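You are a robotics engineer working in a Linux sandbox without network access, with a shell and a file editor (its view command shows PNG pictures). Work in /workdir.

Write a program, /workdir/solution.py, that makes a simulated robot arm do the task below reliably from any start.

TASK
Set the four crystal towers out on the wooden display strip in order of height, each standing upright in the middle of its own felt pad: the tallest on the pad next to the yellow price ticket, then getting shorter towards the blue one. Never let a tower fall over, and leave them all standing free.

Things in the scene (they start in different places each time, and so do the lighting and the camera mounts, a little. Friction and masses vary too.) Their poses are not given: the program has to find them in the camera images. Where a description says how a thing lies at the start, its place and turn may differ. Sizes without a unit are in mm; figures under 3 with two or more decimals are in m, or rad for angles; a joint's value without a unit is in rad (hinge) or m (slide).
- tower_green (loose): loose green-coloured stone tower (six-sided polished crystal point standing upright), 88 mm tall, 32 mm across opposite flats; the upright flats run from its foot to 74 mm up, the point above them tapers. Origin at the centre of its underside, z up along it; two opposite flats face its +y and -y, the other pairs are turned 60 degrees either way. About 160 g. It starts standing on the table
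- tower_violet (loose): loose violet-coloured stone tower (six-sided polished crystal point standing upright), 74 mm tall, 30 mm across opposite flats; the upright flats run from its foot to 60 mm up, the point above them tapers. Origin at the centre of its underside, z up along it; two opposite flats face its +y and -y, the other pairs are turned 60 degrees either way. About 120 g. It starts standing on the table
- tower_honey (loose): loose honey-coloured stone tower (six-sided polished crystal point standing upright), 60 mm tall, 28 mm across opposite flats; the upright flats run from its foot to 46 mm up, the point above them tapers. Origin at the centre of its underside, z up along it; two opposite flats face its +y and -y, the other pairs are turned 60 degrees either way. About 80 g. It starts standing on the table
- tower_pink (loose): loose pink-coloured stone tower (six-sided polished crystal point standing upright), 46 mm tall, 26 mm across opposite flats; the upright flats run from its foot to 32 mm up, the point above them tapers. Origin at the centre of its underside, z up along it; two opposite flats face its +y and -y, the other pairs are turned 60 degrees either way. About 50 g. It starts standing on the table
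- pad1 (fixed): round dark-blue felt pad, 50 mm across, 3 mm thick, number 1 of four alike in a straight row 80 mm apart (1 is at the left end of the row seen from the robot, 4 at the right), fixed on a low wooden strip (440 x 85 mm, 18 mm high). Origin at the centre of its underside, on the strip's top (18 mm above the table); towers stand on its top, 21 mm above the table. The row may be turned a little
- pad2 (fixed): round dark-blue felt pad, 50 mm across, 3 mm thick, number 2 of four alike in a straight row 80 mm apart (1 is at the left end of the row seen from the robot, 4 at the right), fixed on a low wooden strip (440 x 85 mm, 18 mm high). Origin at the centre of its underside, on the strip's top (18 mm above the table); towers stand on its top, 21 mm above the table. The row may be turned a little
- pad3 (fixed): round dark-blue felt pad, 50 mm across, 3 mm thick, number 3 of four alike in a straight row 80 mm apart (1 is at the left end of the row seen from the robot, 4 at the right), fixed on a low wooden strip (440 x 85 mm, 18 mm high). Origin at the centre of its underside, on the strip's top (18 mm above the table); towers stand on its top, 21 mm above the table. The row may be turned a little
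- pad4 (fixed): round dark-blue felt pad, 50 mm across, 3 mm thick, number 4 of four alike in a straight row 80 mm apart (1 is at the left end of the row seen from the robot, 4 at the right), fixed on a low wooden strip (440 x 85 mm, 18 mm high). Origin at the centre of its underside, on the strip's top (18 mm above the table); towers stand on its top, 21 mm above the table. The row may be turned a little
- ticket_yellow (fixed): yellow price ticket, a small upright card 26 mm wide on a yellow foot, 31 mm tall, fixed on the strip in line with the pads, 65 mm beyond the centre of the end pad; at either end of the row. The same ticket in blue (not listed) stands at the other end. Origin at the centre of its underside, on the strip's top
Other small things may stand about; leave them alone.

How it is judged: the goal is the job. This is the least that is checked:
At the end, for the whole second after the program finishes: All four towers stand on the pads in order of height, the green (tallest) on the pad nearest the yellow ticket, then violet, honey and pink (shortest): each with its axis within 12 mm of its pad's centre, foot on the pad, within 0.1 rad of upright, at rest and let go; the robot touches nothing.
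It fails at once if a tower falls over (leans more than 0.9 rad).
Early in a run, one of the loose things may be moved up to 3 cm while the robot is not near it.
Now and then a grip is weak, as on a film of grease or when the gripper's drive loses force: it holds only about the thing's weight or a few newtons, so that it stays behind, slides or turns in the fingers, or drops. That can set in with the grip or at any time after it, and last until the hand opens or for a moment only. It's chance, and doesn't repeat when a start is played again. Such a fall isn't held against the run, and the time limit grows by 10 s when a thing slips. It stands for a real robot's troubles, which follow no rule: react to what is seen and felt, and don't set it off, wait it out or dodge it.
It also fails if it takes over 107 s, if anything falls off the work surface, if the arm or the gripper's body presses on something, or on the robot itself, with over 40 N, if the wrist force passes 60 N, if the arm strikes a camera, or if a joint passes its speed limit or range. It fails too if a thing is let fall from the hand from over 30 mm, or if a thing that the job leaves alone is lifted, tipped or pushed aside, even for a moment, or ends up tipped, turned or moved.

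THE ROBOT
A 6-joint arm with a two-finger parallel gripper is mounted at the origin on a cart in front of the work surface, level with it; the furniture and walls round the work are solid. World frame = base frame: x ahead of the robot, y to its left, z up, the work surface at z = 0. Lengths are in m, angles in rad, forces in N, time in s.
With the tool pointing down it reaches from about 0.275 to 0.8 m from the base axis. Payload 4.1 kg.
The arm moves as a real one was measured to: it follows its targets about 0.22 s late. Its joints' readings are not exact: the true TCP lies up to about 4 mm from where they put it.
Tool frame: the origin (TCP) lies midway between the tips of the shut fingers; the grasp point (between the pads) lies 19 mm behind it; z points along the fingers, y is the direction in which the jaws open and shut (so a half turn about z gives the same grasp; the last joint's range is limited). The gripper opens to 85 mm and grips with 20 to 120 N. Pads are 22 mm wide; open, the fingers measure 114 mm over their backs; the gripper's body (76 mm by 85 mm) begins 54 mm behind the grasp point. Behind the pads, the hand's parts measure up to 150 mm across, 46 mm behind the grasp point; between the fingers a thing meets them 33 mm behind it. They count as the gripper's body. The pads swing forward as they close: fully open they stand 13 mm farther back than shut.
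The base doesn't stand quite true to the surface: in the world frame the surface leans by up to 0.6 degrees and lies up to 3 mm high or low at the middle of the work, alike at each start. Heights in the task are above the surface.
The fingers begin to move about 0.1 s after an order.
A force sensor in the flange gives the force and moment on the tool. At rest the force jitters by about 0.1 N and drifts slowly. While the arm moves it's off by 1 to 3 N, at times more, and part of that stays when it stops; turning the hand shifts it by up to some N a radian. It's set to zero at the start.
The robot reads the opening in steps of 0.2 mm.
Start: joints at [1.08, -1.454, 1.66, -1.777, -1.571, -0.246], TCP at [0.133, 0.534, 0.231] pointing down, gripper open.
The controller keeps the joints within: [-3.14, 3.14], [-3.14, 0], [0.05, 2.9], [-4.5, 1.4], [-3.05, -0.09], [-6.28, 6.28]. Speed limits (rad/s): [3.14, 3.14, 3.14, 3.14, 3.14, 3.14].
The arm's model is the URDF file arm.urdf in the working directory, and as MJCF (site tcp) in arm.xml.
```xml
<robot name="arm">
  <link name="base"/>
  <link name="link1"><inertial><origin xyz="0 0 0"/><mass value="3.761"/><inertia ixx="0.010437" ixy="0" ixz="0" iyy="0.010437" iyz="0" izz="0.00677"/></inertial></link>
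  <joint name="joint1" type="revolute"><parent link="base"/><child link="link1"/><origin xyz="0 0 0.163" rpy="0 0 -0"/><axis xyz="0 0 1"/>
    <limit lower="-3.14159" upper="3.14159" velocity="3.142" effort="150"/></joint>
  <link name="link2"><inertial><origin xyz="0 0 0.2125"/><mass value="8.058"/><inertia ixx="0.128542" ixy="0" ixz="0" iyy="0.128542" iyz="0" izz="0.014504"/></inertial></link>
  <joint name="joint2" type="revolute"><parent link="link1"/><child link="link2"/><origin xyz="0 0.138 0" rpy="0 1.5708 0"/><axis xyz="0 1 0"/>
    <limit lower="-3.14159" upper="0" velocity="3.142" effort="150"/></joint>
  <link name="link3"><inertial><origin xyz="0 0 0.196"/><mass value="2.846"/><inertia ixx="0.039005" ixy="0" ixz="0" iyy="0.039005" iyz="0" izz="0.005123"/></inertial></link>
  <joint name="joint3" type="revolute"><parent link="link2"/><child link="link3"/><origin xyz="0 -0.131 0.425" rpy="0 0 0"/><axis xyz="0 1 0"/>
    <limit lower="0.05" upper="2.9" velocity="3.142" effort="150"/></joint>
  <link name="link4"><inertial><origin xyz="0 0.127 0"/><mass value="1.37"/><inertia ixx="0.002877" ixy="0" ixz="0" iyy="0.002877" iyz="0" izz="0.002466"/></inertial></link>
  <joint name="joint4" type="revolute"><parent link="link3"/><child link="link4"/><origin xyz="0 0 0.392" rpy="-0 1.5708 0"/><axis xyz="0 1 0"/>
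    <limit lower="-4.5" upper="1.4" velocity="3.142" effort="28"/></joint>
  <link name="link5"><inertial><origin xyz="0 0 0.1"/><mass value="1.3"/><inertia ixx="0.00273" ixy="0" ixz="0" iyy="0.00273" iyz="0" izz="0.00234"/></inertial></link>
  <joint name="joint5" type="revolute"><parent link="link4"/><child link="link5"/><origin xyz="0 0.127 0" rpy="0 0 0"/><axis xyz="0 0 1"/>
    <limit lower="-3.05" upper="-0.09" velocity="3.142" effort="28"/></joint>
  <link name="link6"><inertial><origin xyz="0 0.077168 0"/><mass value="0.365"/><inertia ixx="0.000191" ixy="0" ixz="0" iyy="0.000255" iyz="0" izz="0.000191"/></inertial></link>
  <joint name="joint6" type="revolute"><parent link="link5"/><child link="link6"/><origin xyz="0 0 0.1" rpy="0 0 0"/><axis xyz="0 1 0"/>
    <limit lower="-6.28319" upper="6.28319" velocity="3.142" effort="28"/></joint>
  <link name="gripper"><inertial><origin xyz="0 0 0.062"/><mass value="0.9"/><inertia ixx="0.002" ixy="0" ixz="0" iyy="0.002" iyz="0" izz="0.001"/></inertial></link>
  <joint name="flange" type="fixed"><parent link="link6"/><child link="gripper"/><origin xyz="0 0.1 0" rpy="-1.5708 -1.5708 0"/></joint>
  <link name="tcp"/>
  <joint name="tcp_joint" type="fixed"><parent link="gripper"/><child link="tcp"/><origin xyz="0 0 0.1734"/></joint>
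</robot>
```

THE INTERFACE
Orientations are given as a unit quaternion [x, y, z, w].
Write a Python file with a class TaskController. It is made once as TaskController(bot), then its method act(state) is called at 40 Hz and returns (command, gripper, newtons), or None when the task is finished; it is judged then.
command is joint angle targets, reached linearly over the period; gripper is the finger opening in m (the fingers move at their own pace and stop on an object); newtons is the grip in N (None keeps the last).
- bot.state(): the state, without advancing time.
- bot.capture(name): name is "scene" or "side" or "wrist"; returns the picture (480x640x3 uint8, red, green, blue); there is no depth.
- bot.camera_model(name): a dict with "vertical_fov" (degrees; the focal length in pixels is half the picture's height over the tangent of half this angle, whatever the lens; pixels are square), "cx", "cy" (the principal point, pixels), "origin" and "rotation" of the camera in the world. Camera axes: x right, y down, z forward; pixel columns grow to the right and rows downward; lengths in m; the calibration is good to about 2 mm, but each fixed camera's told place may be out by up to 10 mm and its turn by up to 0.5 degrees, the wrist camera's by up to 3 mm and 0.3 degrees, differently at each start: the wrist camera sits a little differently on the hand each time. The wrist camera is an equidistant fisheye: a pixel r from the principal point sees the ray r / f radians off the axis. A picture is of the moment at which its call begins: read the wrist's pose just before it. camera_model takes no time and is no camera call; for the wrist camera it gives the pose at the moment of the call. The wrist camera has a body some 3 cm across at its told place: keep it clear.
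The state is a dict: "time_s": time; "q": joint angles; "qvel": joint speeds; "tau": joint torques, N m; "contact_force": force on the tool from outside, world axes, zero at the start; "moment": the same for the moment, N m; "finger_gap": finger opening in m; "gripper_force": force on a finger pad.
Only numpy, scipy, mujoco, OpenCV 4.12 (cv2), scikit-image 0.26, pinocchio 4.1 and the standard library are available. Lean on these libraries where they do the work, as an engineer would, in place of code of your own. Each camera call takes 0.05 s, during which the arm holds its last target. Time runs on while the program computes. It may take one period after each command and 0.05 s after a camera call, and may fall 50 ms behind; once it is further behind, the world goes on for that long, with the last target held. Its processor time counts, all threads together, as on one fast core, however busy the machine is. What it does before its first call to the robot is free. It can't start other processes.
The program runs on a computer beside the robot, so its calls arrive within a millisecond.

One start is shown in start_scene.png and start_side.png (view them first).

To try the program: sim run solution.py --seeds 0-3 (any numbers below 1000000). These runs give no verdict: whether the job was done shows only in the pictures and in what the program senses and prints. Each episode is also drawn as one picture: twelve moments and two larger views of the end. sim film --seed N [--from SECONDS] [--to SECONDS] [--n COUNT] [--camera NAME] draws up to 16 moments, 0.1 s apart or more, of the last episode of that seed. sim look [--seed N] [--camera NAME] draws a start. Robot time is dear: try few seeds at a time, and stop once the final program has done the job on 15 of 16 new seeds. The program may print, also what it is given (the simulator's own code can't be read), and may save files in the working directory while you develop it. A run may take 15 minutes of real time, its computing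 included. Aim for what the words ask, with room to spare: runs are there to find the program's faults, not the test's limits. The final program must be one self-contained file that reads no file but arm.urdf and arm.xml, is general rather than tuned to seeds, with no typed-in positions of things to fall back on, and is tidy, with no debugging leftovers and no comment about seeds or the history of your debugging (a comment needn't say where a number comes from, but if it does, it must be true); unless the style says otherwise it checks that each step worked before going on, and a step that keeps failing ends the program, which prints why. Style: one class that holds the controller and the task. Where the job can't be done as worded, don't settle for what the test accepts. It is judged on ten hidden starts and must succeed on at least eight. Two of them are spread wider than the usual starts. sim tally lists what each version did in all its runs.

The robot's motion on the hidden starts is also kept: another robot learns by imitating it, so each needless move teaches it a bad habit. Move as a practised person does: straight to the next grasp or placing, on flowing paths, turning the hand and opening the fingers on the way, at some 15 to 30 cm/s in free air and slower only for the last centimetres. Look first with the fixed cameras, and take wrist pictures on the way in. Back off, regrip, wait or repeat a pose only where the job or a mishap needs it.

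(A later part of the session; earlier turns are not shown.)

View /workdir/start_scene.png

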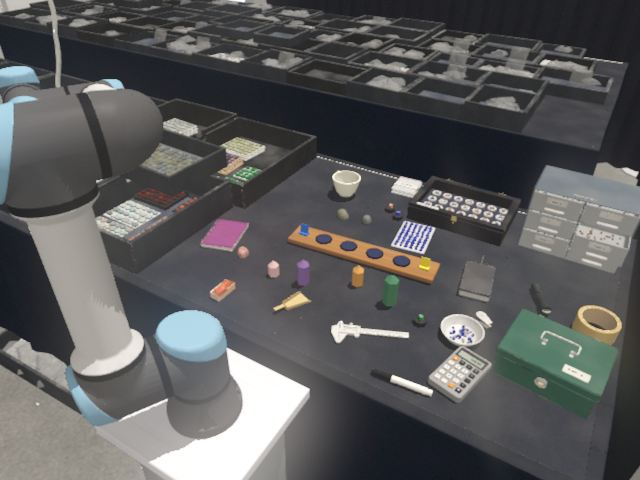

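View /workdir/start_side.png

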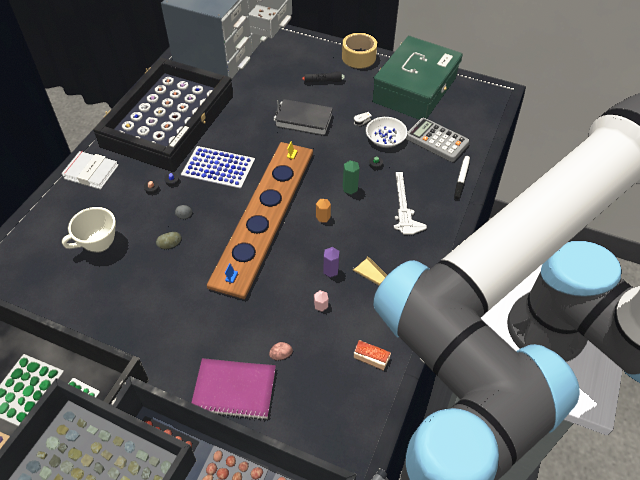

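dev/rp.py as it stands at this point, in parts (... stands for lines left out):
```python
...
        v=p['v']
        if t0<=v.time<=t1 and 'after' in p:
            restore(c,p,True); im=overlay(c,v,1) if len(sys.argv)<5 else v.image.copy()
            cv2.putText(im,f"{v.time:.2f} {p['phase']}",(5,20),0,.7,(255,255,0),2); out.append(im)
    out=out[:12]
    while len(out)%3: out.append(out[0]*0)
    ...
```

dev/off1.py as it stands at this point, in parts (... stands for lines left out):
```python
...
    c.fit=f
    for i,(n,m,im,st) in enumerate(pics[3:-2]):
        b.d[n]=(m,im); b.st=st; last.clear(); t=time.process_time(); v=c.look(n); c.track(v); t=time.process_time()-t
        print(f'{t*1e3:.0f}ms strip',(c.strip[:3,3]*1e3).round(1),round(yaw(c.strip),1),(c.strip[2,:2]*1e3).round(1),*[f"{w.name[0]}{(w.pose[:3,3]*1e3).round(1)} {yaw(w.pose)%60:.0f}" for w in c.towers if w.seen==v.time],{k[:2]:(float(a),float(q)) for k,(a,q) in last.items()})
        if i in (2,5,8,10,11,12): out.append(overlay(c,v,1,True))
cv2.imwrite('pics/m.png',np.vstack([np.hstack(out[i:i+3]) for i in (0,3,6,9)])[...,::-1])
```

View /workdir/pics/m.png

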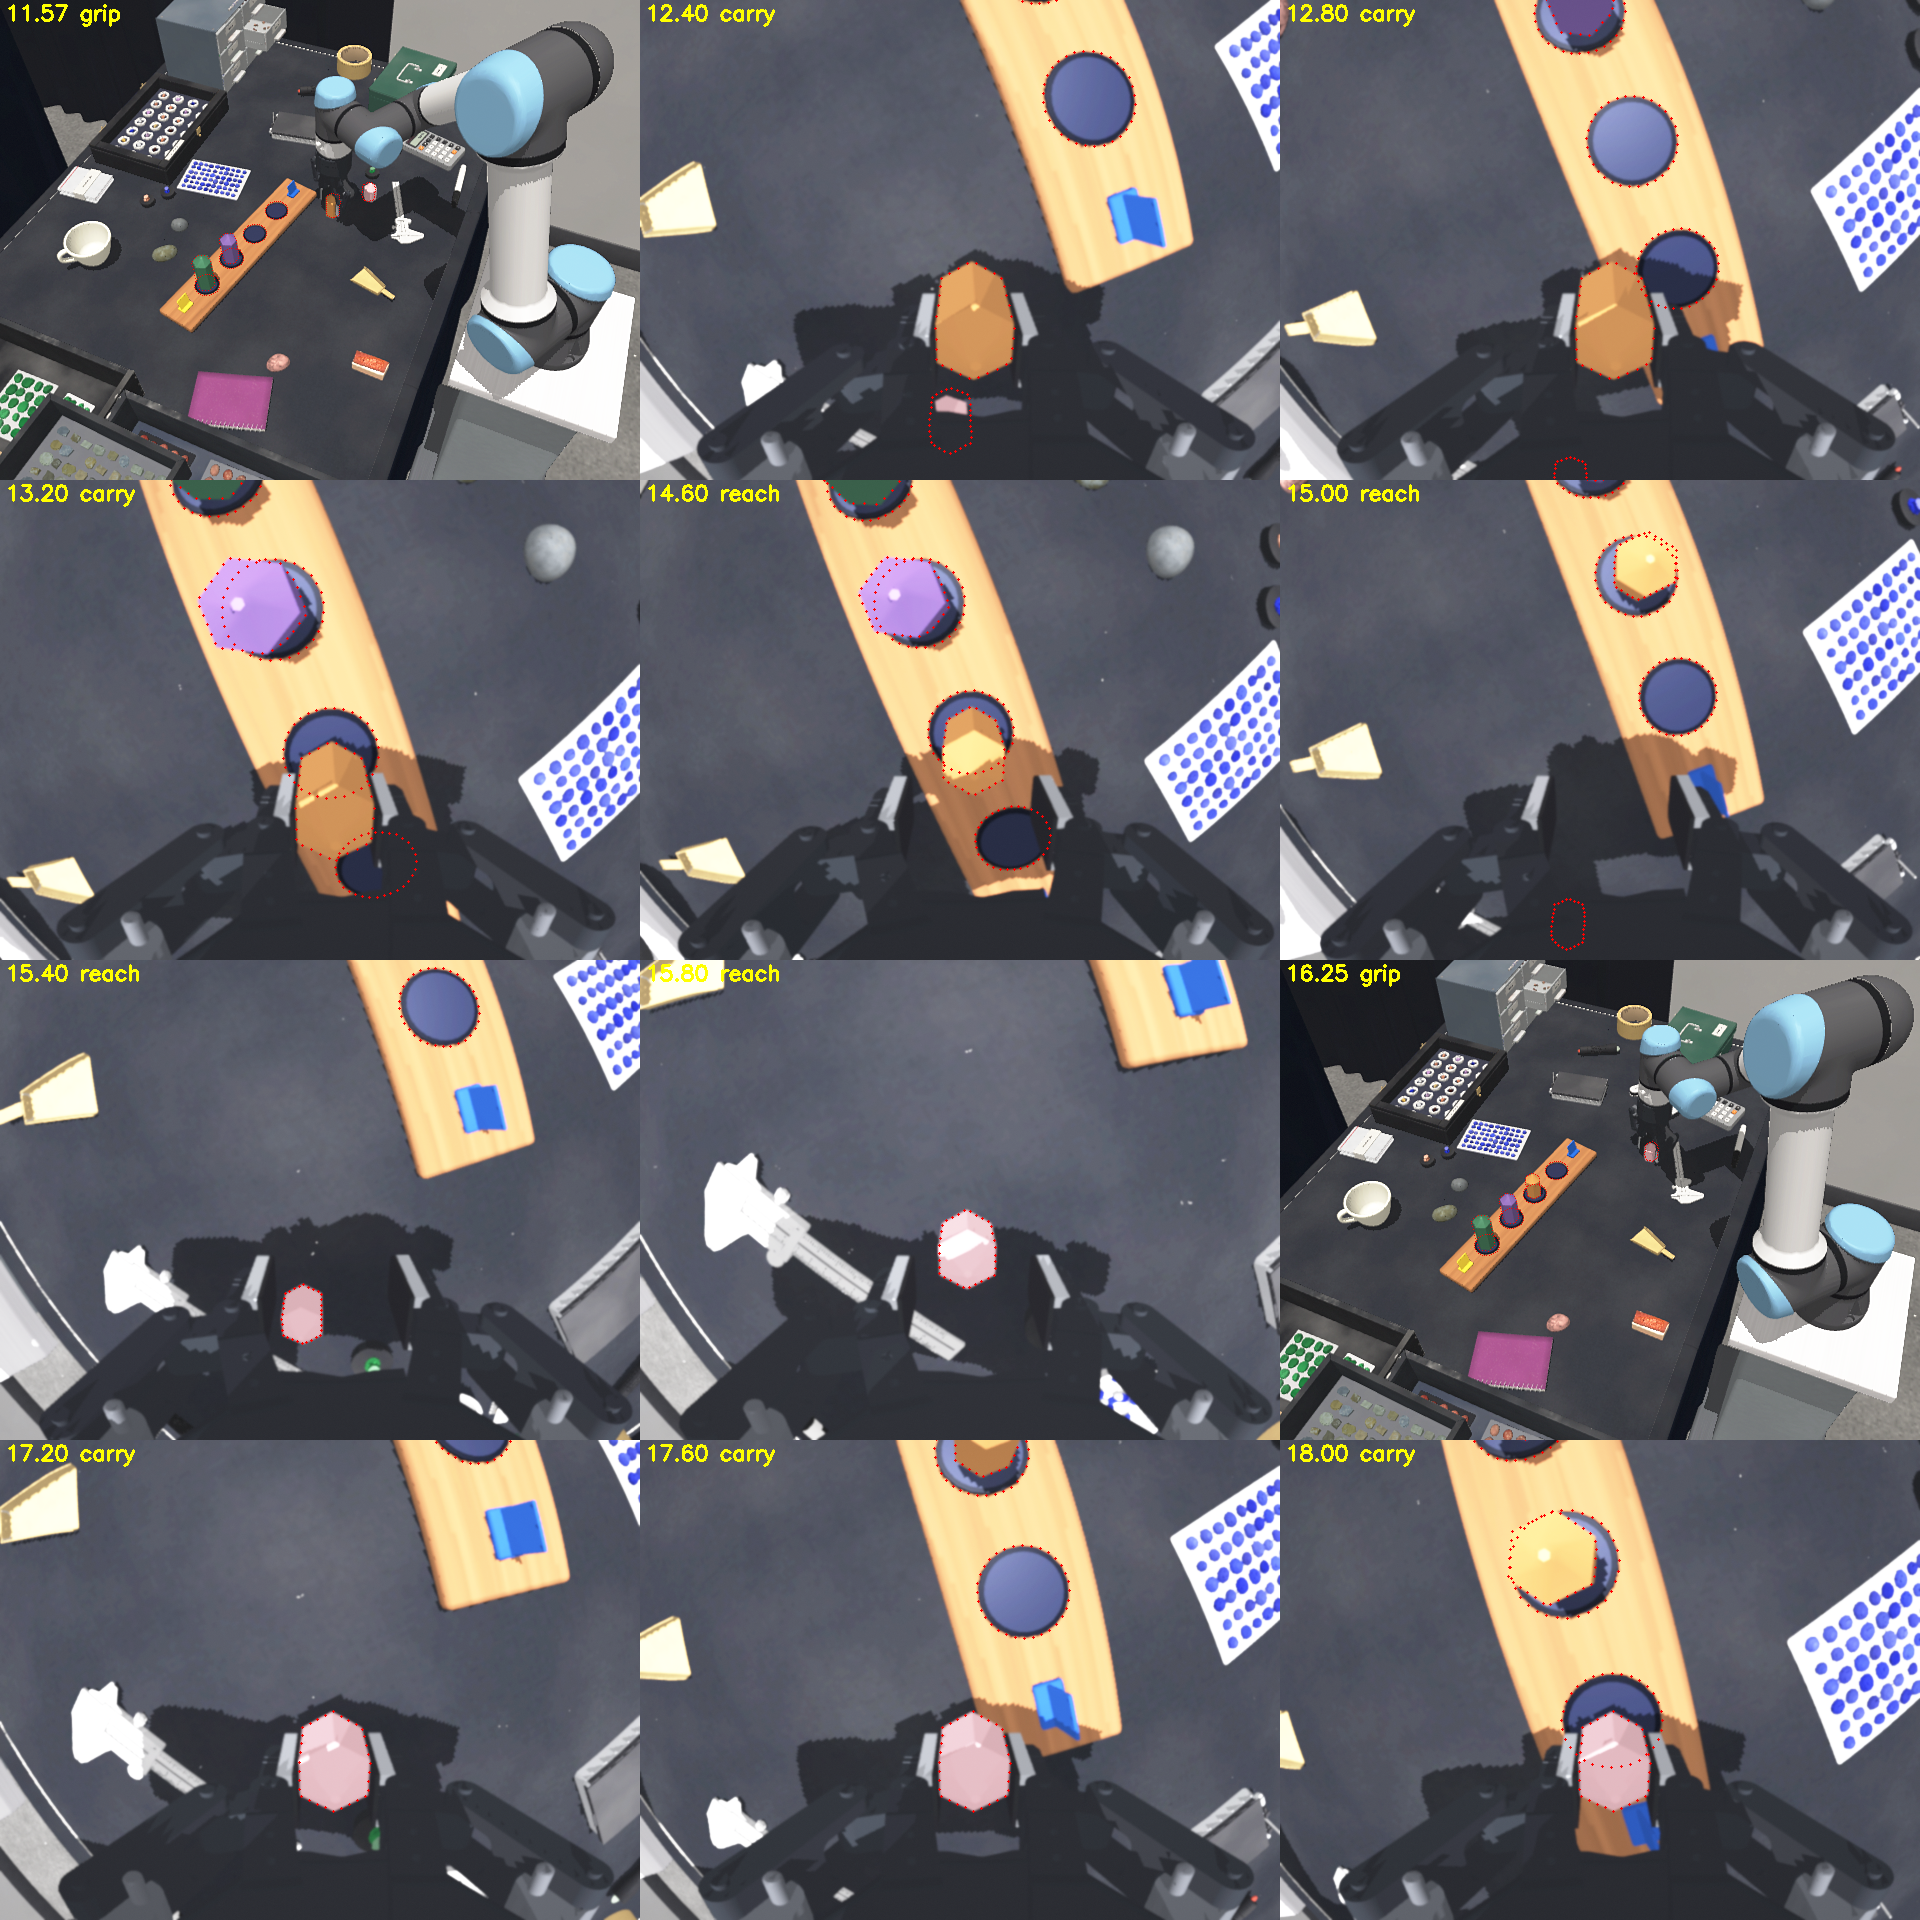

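```bash
cd /workdir; python3 - <<'E'
s=open('solution.py').read()
def rep(a,b):
    global s
    assert s.count(a)==1,(a,s.count(a)); s=s.replace(a,b)
def between(a,b,new):
    global s
    i=s.index(a); j=s.index(b,i); s=s[:i]+new+s[j:]
between('GRASP_DEPTH =','class TaskController','''GRASP_DEPTH = 0.019     # grasp point behind the TCP
FINGER_ROOM = 0.011     # between each open finger and the tower
GRIP = 22.0
MARGIN = 0.016          # kept from everything in transit
PLACED = 0.006          # a tower farther than this from its pad's centre is set again
ATTEMPTS = 5

SPEED, ACCELERATION, BRAKING, TURN_RATE = 0.28, 0.9, 0.3, 1.5
TOUCH_SPEED, TOUCH_FORCE, BUMP_FORCE = 0.012, 1.2, 12.0
LEAD = 0.1              # targets run this far ahead, to offset the arm's lag
BLEND_RATE = np.repeat([11.0, 7.0], 3)      # how briskly shifts and turns are blended in, 1/s
EASY_JOINTS = np.array([[-2.8, -2.9, 0.4, -4.2, -2.7, -4.0], [2.8, -0.2, 2.6, 1.1, -0.45, 4.0]])


''')
rep('''        self.held = None
        self.in_hand = None
''','''        self.held = None
        self.in_hand = None         # pose of the held tower in the tool frame
''')
between('    def run(self):','    # ------------------------------------------------------------------ first look','''    def run(self):
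        self.q = np.array(self.state["q"])
        self.target = self.hand_pose()
        self.survey()
        while True:
            for tower in self.towers:
                if not self.on_pad(tower):
                    yield from self.set_out(tower)
                    break
            else:
                yield from self.withdraw()
                yield from self.check_towers()
                if all(map(self.on_pad, self.towers)):
                    print("All four towers stand on their pads.")
                    return

    def set_out(self, tower):
        """One attempt at a tower. Whatever goes wrong, it ends with an empty hand."""
        tower.attempts += 1
        if tower.attempts > ATTEMPTS:
            raise RuntimeError(f"the {tower.name} tower is not on its pad after {ATTEMPTS} attempts")
        if not (yield from self.reach(tower)):
            print(f"Could not get round the {tower.name} tower; looking again.")
            yield from self.withdraw()
        elif not (yield from self.grip(tower)):
            print(f"No firm grip on the {tower.name} tower; looking again.")
            yield from self.release(tower)
            yield from self.withdraw()
        elif (yield from self.carry(tower)):
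            yield from self.release(tower)
            return
        else:
            print(f"The {tower.name} tower slipped out of the fingers; looking for it.")
            yield from self.release(tower)
            yield from self.pause(0.4)
        yield from self.find_again(tower)
        yield from self.check_towers(required=False)

    def reach(self, tower):
        """Bring the open hand round the tower, looking at it on the way in."""
        began = self.state["time_s"]
        grasp = self.choose_grasp(tower, self.target)
        chosen = np.linalg.inv(tower.pose) @ grasp

        def look():
            nonlocal grasp
            self.track(self.look("wrist"))
            standing = self.standing(tower.pose)
            grasp = self.choose_grasp(tower, grasp, reluctance=3) if standing else tower.pose @ chosen

        if np.linalg.norm(self.difference(grasp, self.target) / np.repeat([0.003, 0.1], 3)) < 1:
            return True
        return (yield from self.travel(
            lambda: grasp, self.opening_for(tower), look,
            ready=lambda: tower.seen > max(began, self.state["time_s"] - 1.0)))

    def grip(self, tower):
        """Close on the tower, and once more if the grip feels weak."""
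        for _ in range(2):
            self.opening = 0.0
            yield self.command(self.target)
            self.track_fixed(self.look("side"))
            gaps = [self.state["finger_gap"]]
            for _ in range(40):
                yield self.command(self.target)
                gaps.append(self.state["finger_gap"])
                stalled = len(gaps) > 8 and gaps[-5] - gaps[-1] < 3e-4
                if stalled or (self.grip_firm() and gaps[-2] - gaps[-1] < 3e-4):
                    break
            if not tower.width - 0.003 < gaps[-1] < 2 * tower.radius + 0.003:
                return False
            if self.grip_firm():
                self.held, self.in_hand = tower, np.linalg.inv(self.hand_pose()) @ tower.pose
                self.in_hand[1, 3] = 0.0
                return True
            print(f"The grip on the {tower.name} tower is weak; gripping again.")
            yield from self.release(tower)
        return False

    def carry(self, tower):
        """Stand the held tower on its pad, or back where it was if the grip fails on lifting.

        False if it left the fingers.
        """
        origin, gripped = tower.pose, self.in_hand
        returning = False
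        for _ in range(ATTEMPTS):
            turn = self.choose_placing(tower, self.in_hand, self.target, self.q)[1]

            def goal():
                spot = origin if returning else self.pose(self.pad_centre(tower)) @ turn
                return self.pose(0.002 * UP) @ spot @ np.linalg.inv(self.in_hand)

            def failing():
                lifting = np.linalg.norm((self.hand_pose() @ gripped - origin)[:2, 3]) < 0.004
                return lifting and not returning and (self.in_hand is not gripped or not self.grip_firm())

            arrived = yield from self.travel(goal, 0.0, self.look_while_carrying, end_speed=TOUCH_SPEED,
                                             halt=lambda: failing() or not self.holding())
            if not self.holding():
                return False
            miss = self.difference(self.target, goal())
            over_spot = np.linalg.norm(miss[:2]) < 0.003 and np.linalg.norm(miss[3:]) < 0.05
            if (arrived or (self.bumped and over_spot)) and (yield from self.touch_down()):
                return True
            self.look_while_carrying()
            slipping = self.in_hand is not gripped or not self.grip_firm()
            if slipping and not returning and np.linalg.norm((tower.pose - origin)[:2, 3]) < 0.05:
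                print(f"The grip on the {tower.name} tower is failing; putting it back.")
                returning = True
        raise RuntimeError(f"the {tower.name} tower cannot be set down")

    def look_while_carrying(self):
        view = self.look("wrist")
        self.track_held(view)
        self.track(view)

    def touch_down(self):
        """Creep down until the ground takes the tower's weight, then take the load off."""
        forces, step = [], self.pose(-TOUCH_SPEED * DT * UP)
        landed = self.bumped
        while not landed:
            if len(forces) == 75 or not self.holding():
                return False
            self.target = step @ self.target
            yield self.command(self.pose(-TOUCH_SPEED * LEAD * UP) @ self.target)
            forces.append(self.state["contact_force"][2])
            landed = len(forces) > 2 and (forces[-1] - np.median(forces[-8:]) > 2 * TOUCH_FORCE
                                          or min(forces[-2:]) - np.median(forces[-8:]) > TOUCH_FORCE)
            if not landed and len(forces) % 25 == 0:
                # A weak grip passes on little force, but the tower is seen to ride up in the fingers.
                before, view = self.in_hand, self.look("wrist")
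                self.track_held(view)
                landed = (view.hand @ (self.in_hand - before))[2, 3] > 0.002
        self.target = self.pose([0, 0, self.hand_pose()[2, 3] - self.target[2, 3]]) @ self.target
        return True

    def release(self, tower):
        if self.held:
            tower.pose = self.rest(tower, self.hand_pose() @ self.in_hand)
        self.held = None
        self.opening = self.opening_for(tower, self.state["finger_gap"])
        for _ in range(40):
            yield self.command(self.target)
            if self.state["finger_gap"] > self.opening - 1.6 * FINGER_ROOM:
                break

    def withdraw(self):
        """Rise straight until the fingers are clear of the tower between them."""
        rise = self.rise_to_clear(self.target, self.opening)
        if rise > 0:
            clear = self.pose((rise + 0.03) * UP) @ self.target
            yield from self.travel(lambda: clear, self.opening, straight=True)

    def check_towers(self, required=True):
        """See that the towers are where they are thought to be, and find any that is not.

        Unless required, a tower that no camera shows elsewhere is taken to be merely hidden.
        """
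        views = [self.look(name) for name in ("wrist", "side", "scene")]
        self.track(views[0])
        for tower in self.towers:
            if tower.seen == views[0].time or any(self.confirm(view, tower) for view in views[1:]):
                continue
            if required or self.sighting(views[1:], tower) is not None:
                yield from self.find_again(tower)

    def find_again(self, tower):
        """Find a tower, standing or lying: from where the hand is, or else from above it."""
        for _ in range(3):
            view = self.look("wrist")
            fit = self.search(view, tower)
            if fit.quality > 0.8 and fit.visible > 0.8:
                tower.pose, tower.doubt, tower.seen = fit.pose, 0.0, view.time
                return
            spot = self.sighting([self.look("side"), self.look("scene")], tower)
            if spot is None:
                spot = tower.pose[:3, 3]
            bearing = np.arctan2(spot[1], spot[0])
            distance = np.clip(np.hypot(spot[0], spot[1]) - 0.04, 0.33, 0.72)
            lookout = self.pose([distance * np.cos(bearing), distance * np.sin(bearing), 0.15],
                                Rotation.from_euler("xz", [np.pi, bearing]))
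            yield from self.travel(lambda: lookout, 0.07)
            yield from self.pause(0.1)
        raise RuntimeError(f"the {tower.name} tower cannot be found again")

    def on_pad(self, tower):
        offset = tower.pose[:2, 3] - self.pad_centre(tower)[:2]
        return self.standing(tower.pose) and np.linalg.norm(offset) < PLACED

    def holding(self):
        return self.state["finger_gap"] > self.held.width - 0.004

    def grip_firm(self):
        return self.state["gripper_force"] > 0.7 * GRIP

    # ------------------------------------------------------------------ choosing poses

    def choose_grasp(self, tower, near, reluctance=1):
        """The grasp that has room round it and needs the least turning from the pose near."""
        def cost(grasp):
            price, q = self.price(grasp, self.q, tower)
            price += reluctance * self.angle(near, grasp) + 0.4 * abs(q[5]) + 5 * max(abs(q[5]) - 2.2, 0) * upright
            if not upright:
                price += self.choose_placing(tower, np.linalg.inv(grasp) @ tower.pose, grasp, q)[0]
            return price

        upright = self.standing(tower.pose)
        options = self.upright_grasps(tower) if upright else self.slanted_grasps(tower)
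        return min((tower.pose @ grasp for grasp in options), key=cost)

    def upright_grasps(self, tower):
        """From above, across each pair of flats; in the tower's frame."""
        height = max(tower.height - 0.022, 0.028) - GRASP_DEPTH
        return [self.pose(height * UP, Rotation.from_euler("xz", [np.pi, turn]))
                for turn in np.arange(6) * np.pi / 3]

    def slanted_grasps(self, tower):
        """For a lying tower (its y is up): leaning over its point, so that a quarter turn stands it up."""
        grasps = []
        for slant in np.radians([20, 32, 45, 58]):
            lowest = GRASP_DEPTH * np.cos(slant) + 0.011 * np.sin(slant)
            point = [0, lowest + 0.004 - tower.width / 2, max(tower.height / 2 + 0.004, 0.028)]
            grasps += [self.pose(point, Rotation.from_euler("zx", [side, np.pi / 2 + slant]))
                       @ self.pose(GRASP_DEPTH * UP) for side in (-np.pi / 2, np.pi / 2)]
        return grasps

    def choose_placing(self, tower, in_hand, hand, q):
        """The cost and the upright turn of the held tower that suits its pad best."""
        now = hand @ in_hand
        lean = np.cross(now[:3, 2], UP)
        lean *= np.arccos(np.clip(now[2, 2], -1, 1)) / (np.linalg.norm(lean) + 1e-9)
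        righted = self.displace(now, np.r_[-now[:3, 3], lean])
        best = (np.inf, None)
        for change in sorted(np.arange(-12, 12) * np.pi / 12, key=abs):
            turn = self.displace(righted, np.r_[0, 0, 0, change * UP])
            placing = self.pose(self.pad_centre(tower)) @ turn @ np.linalg.inv(in_hand)
            cost = self.angle(hand, placing)
            if cost < best[0]:
                price, there = self.price(placing, q, tower)
                cost += price + 3 * max(abs(there[5]) - 1.6, 0) * self.standing(now)
                if cost < best[0]:
                    best = (cost, turn)
        return best

    def price(self, hand, q, tower):
        """What a pose costs, in radians of turning, for being cramped; and its joint angles."""
        q = self.solve(hand, q, 14)
        unreached = np.linalg.norm(self.difference(hand, self.hand_pose(q)))
        strain = np.maximum(EASY_JOINTS[0] - q, 0).sum() + np.maximum(q - EASY_JOINTS[1], 0).sum()
        housing = np.vstack([self.ring(0.055, 6, -0.035), -0.065 * UP])
        wrist = (self.data.xpos[4:7, None] + housing).reshape(-1, 3)
        points = np.vstack([self.apply(hand, self.hand_points(self.opening_for(tower))), wrist])
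        crowding = np.maximum(MARGIN - self.clearances(points, tower), 0)
        low = max(0.1 - wrist[:, 2].min(), 0) + 10 * max(self.strip[2, 3] - PAD_TOP - points[:, 2].min(), 0)
        return 1000 * unreached + 30 * strain + 60 * low + 25000 * (crowding ** 2).sum(), q

    def clearances(self, points, ignored):
        """The least distances from the points to the strip, the clutter and each tower."""
        local = self.apply(np.linalg.inv(self.strip), points)
        low = local[local[:, 2] < 0.05]
        rooms = np.full(2 + len(self.towers), np.inf)
        if len(low):
            x, y, z = abs(low[:, 0]), abs(low[:, 1]), low[:, 2]
            board = np.c_[x - STRIP_HALF[0], y - STRIP_HALF[1], z]
            ticket = np.c_[abs(x - TICKET_X) - 0.01, y - 0.013, z - TICKET_TOP]
            rooms[0] = np.linalg.norm(np.maximum(np.vstack([board, ticket]), 0), axis=1).min()
            rooms[1] = self.clutter.query(low, distance_upper_bound=2 * MARGIN)[0].min()
        for i, tower in enumerate(self.towers, 2):
            if tower is not ignored:
                offset, axis = points - tower.pose[:3, 3], tower.pose[:3, 2]
                along = np.clip(offset @ axis, 0, tower.height - POINT_HEIGHT)
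                distance = np.linalg.norm(offset - along[:, None] * axis, axis=1).min()
                rooms[i] = distance - tower.radius - tower.doubt
        return rooms

    def rise_to_clear(self, hand, opening):
        """How far the hand must rise for its fingertips to be level with the tower between them."""
        tips = self.apply(hand, self.hand_points(opening))[:, 2].min()
        rise = 0.0
        for tower in self.towers:
            corners = self.apply(tower.pose, tower.corners)
            if np.linalg.norm(corners.mean(axis=0)[:2] - hand[:2, 3]) < 0.04:
                rise = max(rise, corners[:, 2].max() - tips)
        return rise

    def opening_for(self, tower, width=0.0):
        """Room for a standing tower's flats or a lying one's corners, and at least for the given width."""
        return max(tower.width if self.standing(tower.pose) else 2 * tower.radius, width) + 2 * FINGER_ROOM

    def pad_centre(self, tower):
        return self.apply(self.strip, np.array([tower.pad_x, 0, 0]))

    def ground(self, points):
        """The height of the pad, strip or table under each point."""
        local = self.apply(np.linalg.inv(self.strip), points)
        on_pad = np.hypot(local[:, :1] - PAD_X, local[:, 1:2]).min(axis=1) < PAD_RADIUS
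        on_strip = (abs(local[:, :2]) < STRIP_HALF).all(axis=1)
        local[:, 2] = np.select([on_pad, on_strip], [0, -PAD_THICKNESS], -PAD_TOP)
        return self.apply(self.strip, local)[:, 2]

    def rest(self, tower, pose):
        """The pose next to the given one in which the tower rests: on its foot, or on a flat."""
        if self.standing(pose):
            foot = np.r_[pose[:2, 3], self.ground(pose[None, :3, 3])]
            return self.pose(foot, Rotation.from_euler("z", np.arctan2(pose[1, 0], pose[0, 0])))
        middle = (tower.height - POINT_HEIGHT) / 2
        centre, heading = self.apply(pose, middle * UP), np.arctan2(pose[1, 2], pose[0, 2])
        along, slopes = np.linspace(-middle, middle, 25), np.linspace(-0.6, 0.6, 49)
        below = self.ground(centre + np.outer(along, [np.cos(heading), np.sin(heading), 0]))
        heights = (below - np.outer(slopes, along)).max(axis=1)
        best = (heights + slopes * 0.002).argmin()      # the point draws the balance its way
        pitch = np.arctan(slopes[best])
        centre[2] = heights[best] + tower.width / 2 / np.cos(pitch)
        turn = Rotation.from_euler("xz", [np.pi / 2 - pitch, heading + np.pi / 2])
        return self.pose(centre, turn) @ self.pose(-middle * UP)

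    @staticmethod
    def standing(pose):
        return pose[2, 2] > 0.8

    # ------------------------------------------------------------------ moving

    def travel(self, goal, opening, look=None, ready=lambda: True, halt=lambda: False,
               end_speed=0.0, straight=False):
        """Fly to goal(), which may shift as look() takes pictures. False if it stopped short.

        The hand comes down to its goal only once ready() holds and it is lined up. It brakes
        when halt() holds, and stops dead at a bump.
        """
        planned = goal()
        path = self.plan_path(self.target, planned, opening, straight)
        timing = self.time_path(path, end_speed)
        shots = list(np.arange(timing.entry + 0.17, 0.3, -0.38)[:5]) if look else []
        shift, shift_rate = np.zeros(6), np.zeros(6)
        clock, pace, waited, halted = 0.0, 1.0, 0, False
        before, periods, usual_force = self.target, 1, self.state["contact_force"]
        while clock < timing.duration:
            force = self.state["contact_force"]
            self.bumped = clock > 0.2 and np.linalg.norm(force - usual_force) > BUMP_FORCE
            usual_force = usual_force + 0.15 * (force - usual_force)
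            if self.bumped:
                self.target = self.hand_pose()
                return False
            wanted = self.difference(goal(), planned)
            error = wanted - shift
            lined_up = np.linalg.norm(error[:2]) < 0.008 and np.linalg.norm(error[3:]) < 0.25
            waiting = timing.entry - 0.15 < clock < timing.entry + 0.1 and not (ready() and lined_up)
            halted = halted or halt()
            pace = np.clip(pace + (-0.15 if waiting or halted else 0.1), 0, 1)
            if pace == 0:
                waited += 1
                if halted or waited * DT > 1.2:
                    return False
                if waited % 12 == 4 and not ready():
                    shots.append(clock)
            shoot = bool(shots) and clock >= shots[-1]
            periods += shoot    # a picture holds the target two periods; the steps either side make up
            clock += pace * periods * DT
            for _ in range(periods):
                shift_rate += DT * BLEND_RATE * (BLEND_RATE * (wanted - shift) - 2 * shift_rate)
                shift += DT * shift_rate
            nominal, share = self.sample(path, np.interp(clock, timing.times, timing.distances))
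            self.target = self.displace(nominal, share * shift)
            if self.held:       # a tower that slid down needs its extra height at once
                self.target[2, 3] += (1 - share) * max(shift[2], 0)
            if share > 0.15:
                self.opening = opening
            yield self.command(self.displace(self.target, self.difference(self.target, before) * LEAD / (periods * DT)))
            before, periods = self.target, 1 + shoot
            if shoot:
                shots.pop()
                look()
        return True

    def plan_path(self, start, end, opening, straight):
        """An arch that leaves and arrives vertically where it has to, raised until it is clear."""
        a, b = start[:3, 3], end[:3, 3]
        turn = self.difference(end, start)[3:]
        u = np.linspace(0, 1, 41)[:, None]
        blend = u * u * (3 - 2 * u)
        span = np.r_[(b - a)[:2], 0]
        if straight or (self.held and np.linalg.norm(span) < 0.004 and a[2] > b[2]):
            return self.make_path(start, turn, a + u * (b - a), blend[:, 0], 40)
        if self.held:
            body = np.vstack([self.hand_points(self.held.width), self.apply(self.in_hand, self.held.corners)])
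            points = self.apply(start, body)
            leave, arrive = max(0.036 - (points[:, 2] - self.ground(points)).min(), 0), 0.02
        else:
            body = self.hand_points(opening)
            leave, arrive = 0.9 * self.rise_to_clear(start, opening), self.rise_to_clear(end, opening) + 0.002
        # A waiting tower that the hand is far from could be shifted before the hand gets there.
        margins = MARGIN + np.r_[0, 0, [0.02 * (np.linalg.norm(tower.pose[:2, 3] - a[:2]) > 0.15
                                                and not self.on_pad(tower)) for tower in self.towers]]
        turns = Rotation.from_rotvec(blend[::2] * turn).as_matrix() @ start[:3, :3]
        turned = body @ turns.transpose(0, 2, 1)
        for raised in np.arange(0, 0.1, 0.008):
            first, last = a + (leave + raised / 3) * UP, b + (arrive + raised / 3) * UP
            gliding = leave < 0.005 and a[2] > last[2] + raised
            if gliding:
                first = a
                handles = [a + 0.4 * span, np.r_[last[:2], a[2]]]
            else:
                level = max(first[2], last[2]) + min(0.008 + 0.1 * np.linalg.norm(span), 0.035) + raised
                handles = [np.r_[first[:2], level], np.r_[last[:2], level]]
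            arch = ((1 - u) ** 3 * first + 3 * (1 - u) ** 2 * u * handles[0]
                    + 3 * (1 - u) * u ** 2 * handles[1] + u ** 3 * last)
            swept = turned + arch[::2, None]
            at_ends = self.clearances(swept[[0, -1]].reshape(-1, 3), self.held)
            needed = np.minimum(margins, at_ends - 0.002)
            if (self.clearances(swept.reshape(-1, 3), self.held) >= needed).all():
                break
        ramp = np.linspace(0, 1, 12, endpoint=False)[:, None]
        lead_in = np.empty((0, 3)) if gliding else a + ramp * (first - a)
        points = np.vstack([lead_in, arch, (b + ramp * (last - b))[::-1]])
        shares = np.r_[np.zeros(len(lead_in)), blend[:, 0], np.ones(12)]
        return self.make_path(start, turn, points, shares, len(points) - 13)

    @staticmethod
    def make_path(start, turn, points, shares, entry):
        """shares: how much of the turn is done at each point; entry: where the last straight begins."""
        distances = np.r_[0, np.cumsum(np.linalg.norm(np.diff(points, axis=0), axis=1) + 1e-5)]
        return SimpleNamespace(start=start, turn=turn, points=points, shares=shares,
                               distances=distances, entry=entry)

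    @staticmethod
    def time_path(path, end_speed):
        """Distance against time, within the limits on speed, acceleration and turning."""
        s = path.distances
        steps = np.diff(s)
        bend = np.linalg.norm(np.gradient(np.gradient(path.points, s, axis=0), s, axis=0), axis=1)
        twist = np.linalg.norm(path.turn) * np.gradient(path.shares, s)
        speed = np.minimum(np.sqrt(ACCELERATION / (bend + 1e-6)), TURN_RATE / (twist + 1e-6))
        left = s[-1] - s
        gentle = np.minimum(left, 0.015)
        stopping = np.sqrt(end_speed ** 2 + 2 * BRAKING * gentle + 2 * ACCELERATION * (left - gentle))
        speed = np.minimum(np.minimum(speed, SPEED), stopping)
        speed[0] = 0
        for i, step in enumerate(steps):
            speed[i + 1] = min(speed[i + 1], np.sqrt(speed[i] ** 2 + 2 * ACCELERATION * step))
        for i, step in reversed(list(enumerate(steps))):
            speed[i] = min(speed[i], np.sqrt(speed[i + 1] ** 2 + 2 * ACCELERATION * step))
        when = np.r_[0, np.cumsum(2 * steps / (speed[1:] + speed[:-1]))] + 0.04
        times = np.arange(0, when[-1] + 0.15, 0.005)
        distances = np.interp(times, when, s) + end_speed * np.maximum(times - when[-1], 0)
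        return SimpleNamespace(times=times, distances=uniform_filter1d(distances, 25, mode="nearest"),
                               duration=when[-1], entry=when[path.entry])

    def sample(self, path, distance):
        point = [np.interp(distance, path.distances, axis) for axis in path.points.T]
        share = np.interp(distance, path.distances, path.shares)
        return self.displace(path.start, np.r_[point - path.start[:3, 3], share * path.turn]), share

    def pause(self, seconds):
        for _ in range(round(seconds / DT)):
            yield self.command(self.target)

    def command(self, hand):
        """The order that takes the hand to a pose, at no more than a safe joint speed."""
        step = self.solve(hand, self.q, 3) - self.q
        self.q = self.q + step / max(1.0, abs(step).max() / 0.1)
        return self.q, self.opening, GRIP

    def solve(self, hand, q, iterations):
        """Joint angles for a hand pose, by damped Newton steps from q."""
        jacobian = np.zeros((6, 6))
        for _ in range(iterations):
            error = self.difference(hand, self.hand_pose(q))
            if abs(error).max() < 1e-5:
                break
            mujoco.mj_comPos(self.model, self.data)
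            mujoco.mj_jacSite(self.model, self.data, jacobian[:3], jacobian[3:], 0)
            step = np.linalg.solve(jacobian.T @ jacobian + 1e-5 * np.eye(6), jacobian.T @ error)
            q = q + step / max(1.0, abs(step).max() / 0.4)
        return q

    def hand_pose(self, q=None):
        self.data.qpos[:] = self.state["q"] if q is None else q
        mujoco.mj_kinematics(self.model, self.data)
        hand = self.pose(self.data.site_xpos[0])
        hand[:3, :3] = self.data.site_xmat[0].reshape(3, 3)
        return hand

''')
rep('''        self.state = self.q = self.target = None
''','''        self.state = self.q = self.target = None
        self.bumped = False         # did the last move end in a bump?
''')
between('    def track_tower(','    # ------------------------------------------------------------------ pictures','''    def track_tower(self, view, tower):
        hidden = self.hidden(view, tower)
        score, guess = self.match(view, [tower.corners], tower.pose, tower.name, hidden, 0.045)
        if score > 0.35:
            fit = self.fit_resting(view, tower, guess, hidden)
            if fit.quality > 0.75 and fit.visible > 0.65:
                tower.pose, tower.doubt, tower.seen = fit.pose, 0.0, view.time

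    def track_fixed(self, view):
        """Notice from a fixed camera whether a waiting tower has been moved."""
        for tower in self.towers:
            if not self.on_pad(tower):
                score, found = self.match(view, [tower.corners], tower.pose, tower.name, None, 0.045)
                if score > 0.75 and np.linalg.norm((found - tower.pose)[:3, 3]) > 0.008 + tower.doubt:
                    tower.pose, tower.doubt = found, 0.005

    def track_held(self, view):
        """Notice whether the held tower has slid or turned in the fingers."""
        tower = self.held
        expected = view.hand @ self.in_hand
        grasp_point = self.apply(view.hand, -GRASP_DEPTH * UP)
        best = None
        for slide, swing in [(0, 0)] + [(a, b) for a in (0, 0.008, 0.016, 0.024, -0.007) for b in (0, 0.25, -0.25)][1:]:
            swung = (self.pose(grasp_point - slide * UP, Rotation.from_rotvec(swing * view.hand[:3, 1]))
                     @ self.pose(-grasp_point) @ expected)
            fit = self.fit(view, [tower.corners], swung, tower.name, [0.003, 0.003, 0.006, 0.06, 0.06, 0.2])
            if best is None or fit.quality > best.quality:
                best = fit
            if best.quality > 0.8:
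                break
        change = self.difference(best.pose, expected)
        if best.quality > 0.7 and (np.linalg.norm(change[:3]) > 0.0035 or np.linalg.norm(change[3:5]) > 0.05):
            self.in_hand = np.linalg.inv(view.hand) @ best.pose
        tower.pose = view.hand @ self.in_hand

    def confirm(self, view, tower):
        """Does a fixed camera show the tower where it is thought to be?"""
        score, found = self.match(view, [tower.corners], tower.pose, tower.name, None, 0.005)
        return score > 0.3 and self.fit_resting(view, tower, found, None).quality > 0.75

    def sighting(self, views, tower):
        """Where the fixed cameras show the tower, if they do."""
        best = max((self.search(view, tower) for view in views), key=lambda fit: fit.merit)
        return self.apply(best.pose, tower.height / 2 * UP) if best.merit > 0.55 else None

    def search(self, view, tower):
        """The resting pose that best explains a patch of the tower's colour anywhere in a picture."""
        hidden = self.hidden(view, tower) if view.name == "wrist" else None
        patches = self.evidence(view, view.image, np.zeros(2), 1, tower.name) > 0.1
        _, _, sizes, centres = cv2.connectedComponentsWithStats(patches.astype(np.uint8))
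        last_seen = self.apply(tower.pose, tower.height / 2 * UP)
        spots = []
        for size, centre in zip(sizes[1:, cv2.CC_STAT_AREA], centres[1:]):
            if size > 30:
                spot = self.back_project(view, centre, 0.025)
                area = size * (np.linalg.norm(spot - view.origin) / view.focal) ** 2
                if 0.1 < area / (tower.height * tower.width) < 4:
                    spots.append(spot)
        spots = sorted(spots, key=lambda spot: np.linalg.norm(spot - last_seen))[:4] + [last_seen]
        turns = [Rotation.identity()] + [Rotation.from_euler("xz", [np.pi / 2, heading])
                                         for heading in np.arange(18) * np.pi / 9]
        matches = []
        for spot in spots:
            for turn in turns:
                guess = self.rest(tower, self.pose(spot, turn) @ self.pose(-tower.height / 2 * UP))
                matches.append(self.match(view, [tower.corners], guess, tower.name, hidden, 0.03))
        fits = []
        for _, guess in sorted(matches, key=lambda match: -match[0])[:12]:
            fit = self.fit_resting(view, tower, guess, hidden)
            score = self.match(view, [tower.corners], fit.pose, tower.name, hidden, 0.0)[0]
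            fit.merit = fit.quality * np.sqrt(max(score, 0))
            fits.append(fit)
        return max(fits, key=lambda fit: fit.merit)

    def fit_resting(self, view, tower, guess, hidden):
        """Fit a tower that rests on the ground, trying other turns if the first fits badly."""
        upright = self.standing(guess)
        spread = [0.005, 0.005, 0, 0, 0, 0.3] if upright else [0.005, 0, 0.005, 0, 0.3, 0]
        best = None
        for turn in (0, 0.35, -0.35) if upright else (0, 0):
            start = guess @ self.pose(turn=Rotation.from_euler("z", turn)) if upright or not best else best.pose
            fit = self.fit(view, [tower.corners], self.rest(tower, start), tower.name, spread, hidden)
            if best is None or fit.quality > best.quality:
                best = fit
            if best.quality > 0.9:
                break
        return best

''')
between('    def fit_any_turn','    def fit(self','')
rep('''        tower.pose = self.fit_any_turn(views[0], tower, tower.pose, [0.002, 0.002, 0, 0, 0, 0.3]).pose
''','''        fits = [self.fit(views[0], [tower.corners], tower.pose @ self.pose(turn=Rotation.from_euler("z", turn)),
                         tower.name, [0.002, 0.002, 0, 0, 0, 0.3]) for turn in (0, 0.35, -0.35)]
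        tower.pose = max(fits, key=lambda fit: fit.quality).pose
''')
rep('''pad_x=pad_x, opening=width + 2 * FINGER_ROOM, gap=width,
                               pose=None, doubt=0.0, seen=-1.0)''','''pad_x=pad_x, pose=None, doubt=0.0, seen=-1.0, attempts=0)''')
rep("Rotation.from_matrix(a[:3, :3] @ b[:3, :3].T).as_rotvec()]","Rotation.from_matrix(a[:3, :3] @ b[:3, :3].T).as_rotvec()]")
open('solution.py','w').write(s)
E
cat > dev/replay.py <<'E'
import sys; sys.path.insert(0,'dev')
from rp import *
np.set_printoptions(precision=2,suppress=True,linewidth=200)
for i in sys.argv[1:]:
    log,pics=load(i); c=S.TaskController(None); c.strip_fixed=True
    of=c.fit; L=[]
    def f(v,parts,g,name,*a):
        r=of(v,parts,g,name,*a); L.append((r,g)); return r
    c.fit=f
    for p in pics:
        v=p['v']
        if p['held'] and v.name=='wrist':
            restore(c,p); L.clear(); b=c.in_hand; t=time.process_time(); c.track_held(v); t=time.process_time()-t
            r=max(L,key=lambda x:x[0].quality)[0]; d=c.difference(np.linalg.inv(v.hand)@r.pose,b)
            print(f'{v.time:.2f}',p['held'],len(L),round(r.quality,2),d[:3]*1e3,d[3:],c.in_hand is not b,f'{t*1e3:.0f}ms')
    restore(c,[p for p in pics if 'after' in p][-1],True)
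    for p in pics[-2:]:
        v=p['v']; print(v.name,[(w.name,round(c.match(v,[w.corners],w.pose,w.name,None,.005)[0],2),round(float(c.fit_resting(v,w,c.match(v,[w.corners],w.pose,w.name,None,.005)[1],None).quality),2)) for w in c.towers])
    first=pics[3]['towers']
    for k,w in enumerate(c.towers):
        g=[p for p in pics if p['phase']=='grip'][k]['towers'][k]
        print(w.name,'survey err',(first[k]-g)[:2,3]*1e3,round((yaw(first[k])-yaw(g)+30)%60-30))
E
python3 dev/replay.py 1445 1446
```

```text
3.90 green 1 0.99 [-0.74  0.22  2.08] [-0.  0. -0.] False 4ms
4.30 green 1 0.94 [-0.1   0.08  1.6 ] [-0.    0.01 -0.  ] False 2ms
4.70 green 15 0.76 [-0.67 -0.26  1.46] [ 0. -0. -0.] False 31ms
8.38 violet 1 0.98 [-0.45  0.2   1.63] [-0.  0. -0.] False 2ms
8.78 violet 1 0.97 [-0.47  0.27  1.8 ] [-0.01  0.01 -0.01] False 2ms
9.18 violet 1 0.98 [-0.42  0.11  1.66] [-0.    0.   -0.01] False 2ms
12.45 honey 1 1.0 [-0.12  0.11  0.76] [-0.    0.01 -0.  ] False 2ms
12.85 honey 1 0.98 [-0.24 -0.04  0.61] [0. 0. 0.] False 2ms
13.25 honey 1 0.98 [-0.24  0.04  1.  ] [-0.    0.01 -0.  ] False 2ms
16.52 pink 1 1.0 [-0.04  0.06  0.61] [-0.    0.01 -0.  ] False 3ms
16.93 pink 1 1.0 [-0.04  0.05  0.71] [-0.    0.01 -0.01] False 2ms
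17.32 pink 1 1.0 [-0.14  0.05  0.85] [-0.    0.   -0.01] False 2ms
side [('green', 0.89, 0.86), ('violet', 0.88, 0.87), ('honey', 0.46, 0.91), ('pink', 0.85, 0.94)]
scene [('green', 0.88, 0.88), ('violet', 0.85, 0.85), ('honey', 0.65, 0.96), ('pink', 0.89, 0.98)]
green survey err [-0.96 -1.74] -1
violet survey err [-1.27 -1.81] 2
honey survey err [-0.99 -2.51] 0
pink survey err [-1.04 -2.07] -1
3.80 green 1 0.95 [-1.01 -0.04  1.83] [-0.   -0.01 -0.  ] False 3ms
4.20 green 1 0.97 [-0.94  0.01  1.97] [-0.   -0.01 -0.  ] False 2ms
4.60 green 1 0.97 [-0.8  -0.13  1.83] [ 0.   -0.01  0.  ] False 2ms
5.00 green 1 0.87 [-0.53 -0.02  1.56] [-0.   -0.   -0.01] False 2ms
8.30 violet 1 1.0 [-0.45 -0.15  0.85] [ 0. -0. -0.] False 2ms
8.70 violet 1 1.0 [-0.59 -0.12  1.02] [ 0.   -0.01 -0.  ] False 2ms
12.40 honey 1 1.0 [-0.04 -0.04  0.16] [ 0.   -0.   -0.01] False 2ms
12.80 honey 1 1.0 [-0.13 -0.12  0.34] [ 0. -0. -0.] False 2ms
13.20 honey 1 0.98 [-0.13 -0.    0.41] [-0.   -0.   -0.01] False 2ms
17.20 pink 1 1.0 [ 0.13 -0.2  -0.49] [ 0.   -0.01 -0.  ] False 2ms
17.60 pink 1 1.0 [ 0.03 -0.24 -0.42] [ 0.01 -0.02 -0.  ] False 2ms
18.00 pink 1 0.97 [ 0.09 -0.2  -0.4 ] [ 0.   -0.01 -0.  ] False 2ms
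side [('green', 0.87, 0.9), ('violet', 0.88, 0.87), ('honey', 0.53, 0.9), ('pink', 0.83, 0.87)]
scene [('green', 0.9, 0.87), ('violet', 0.88, 0.87), ('honey', 0.55, 0.94), ('pink', 0.88, 0.93)]
green survey err [-4.37  4.75] 0
violet survey err [-14.73  -8.76] 0
honey survey err [-4.81  8.75] -1
pink survey err [-3.69  9.34] -2
```

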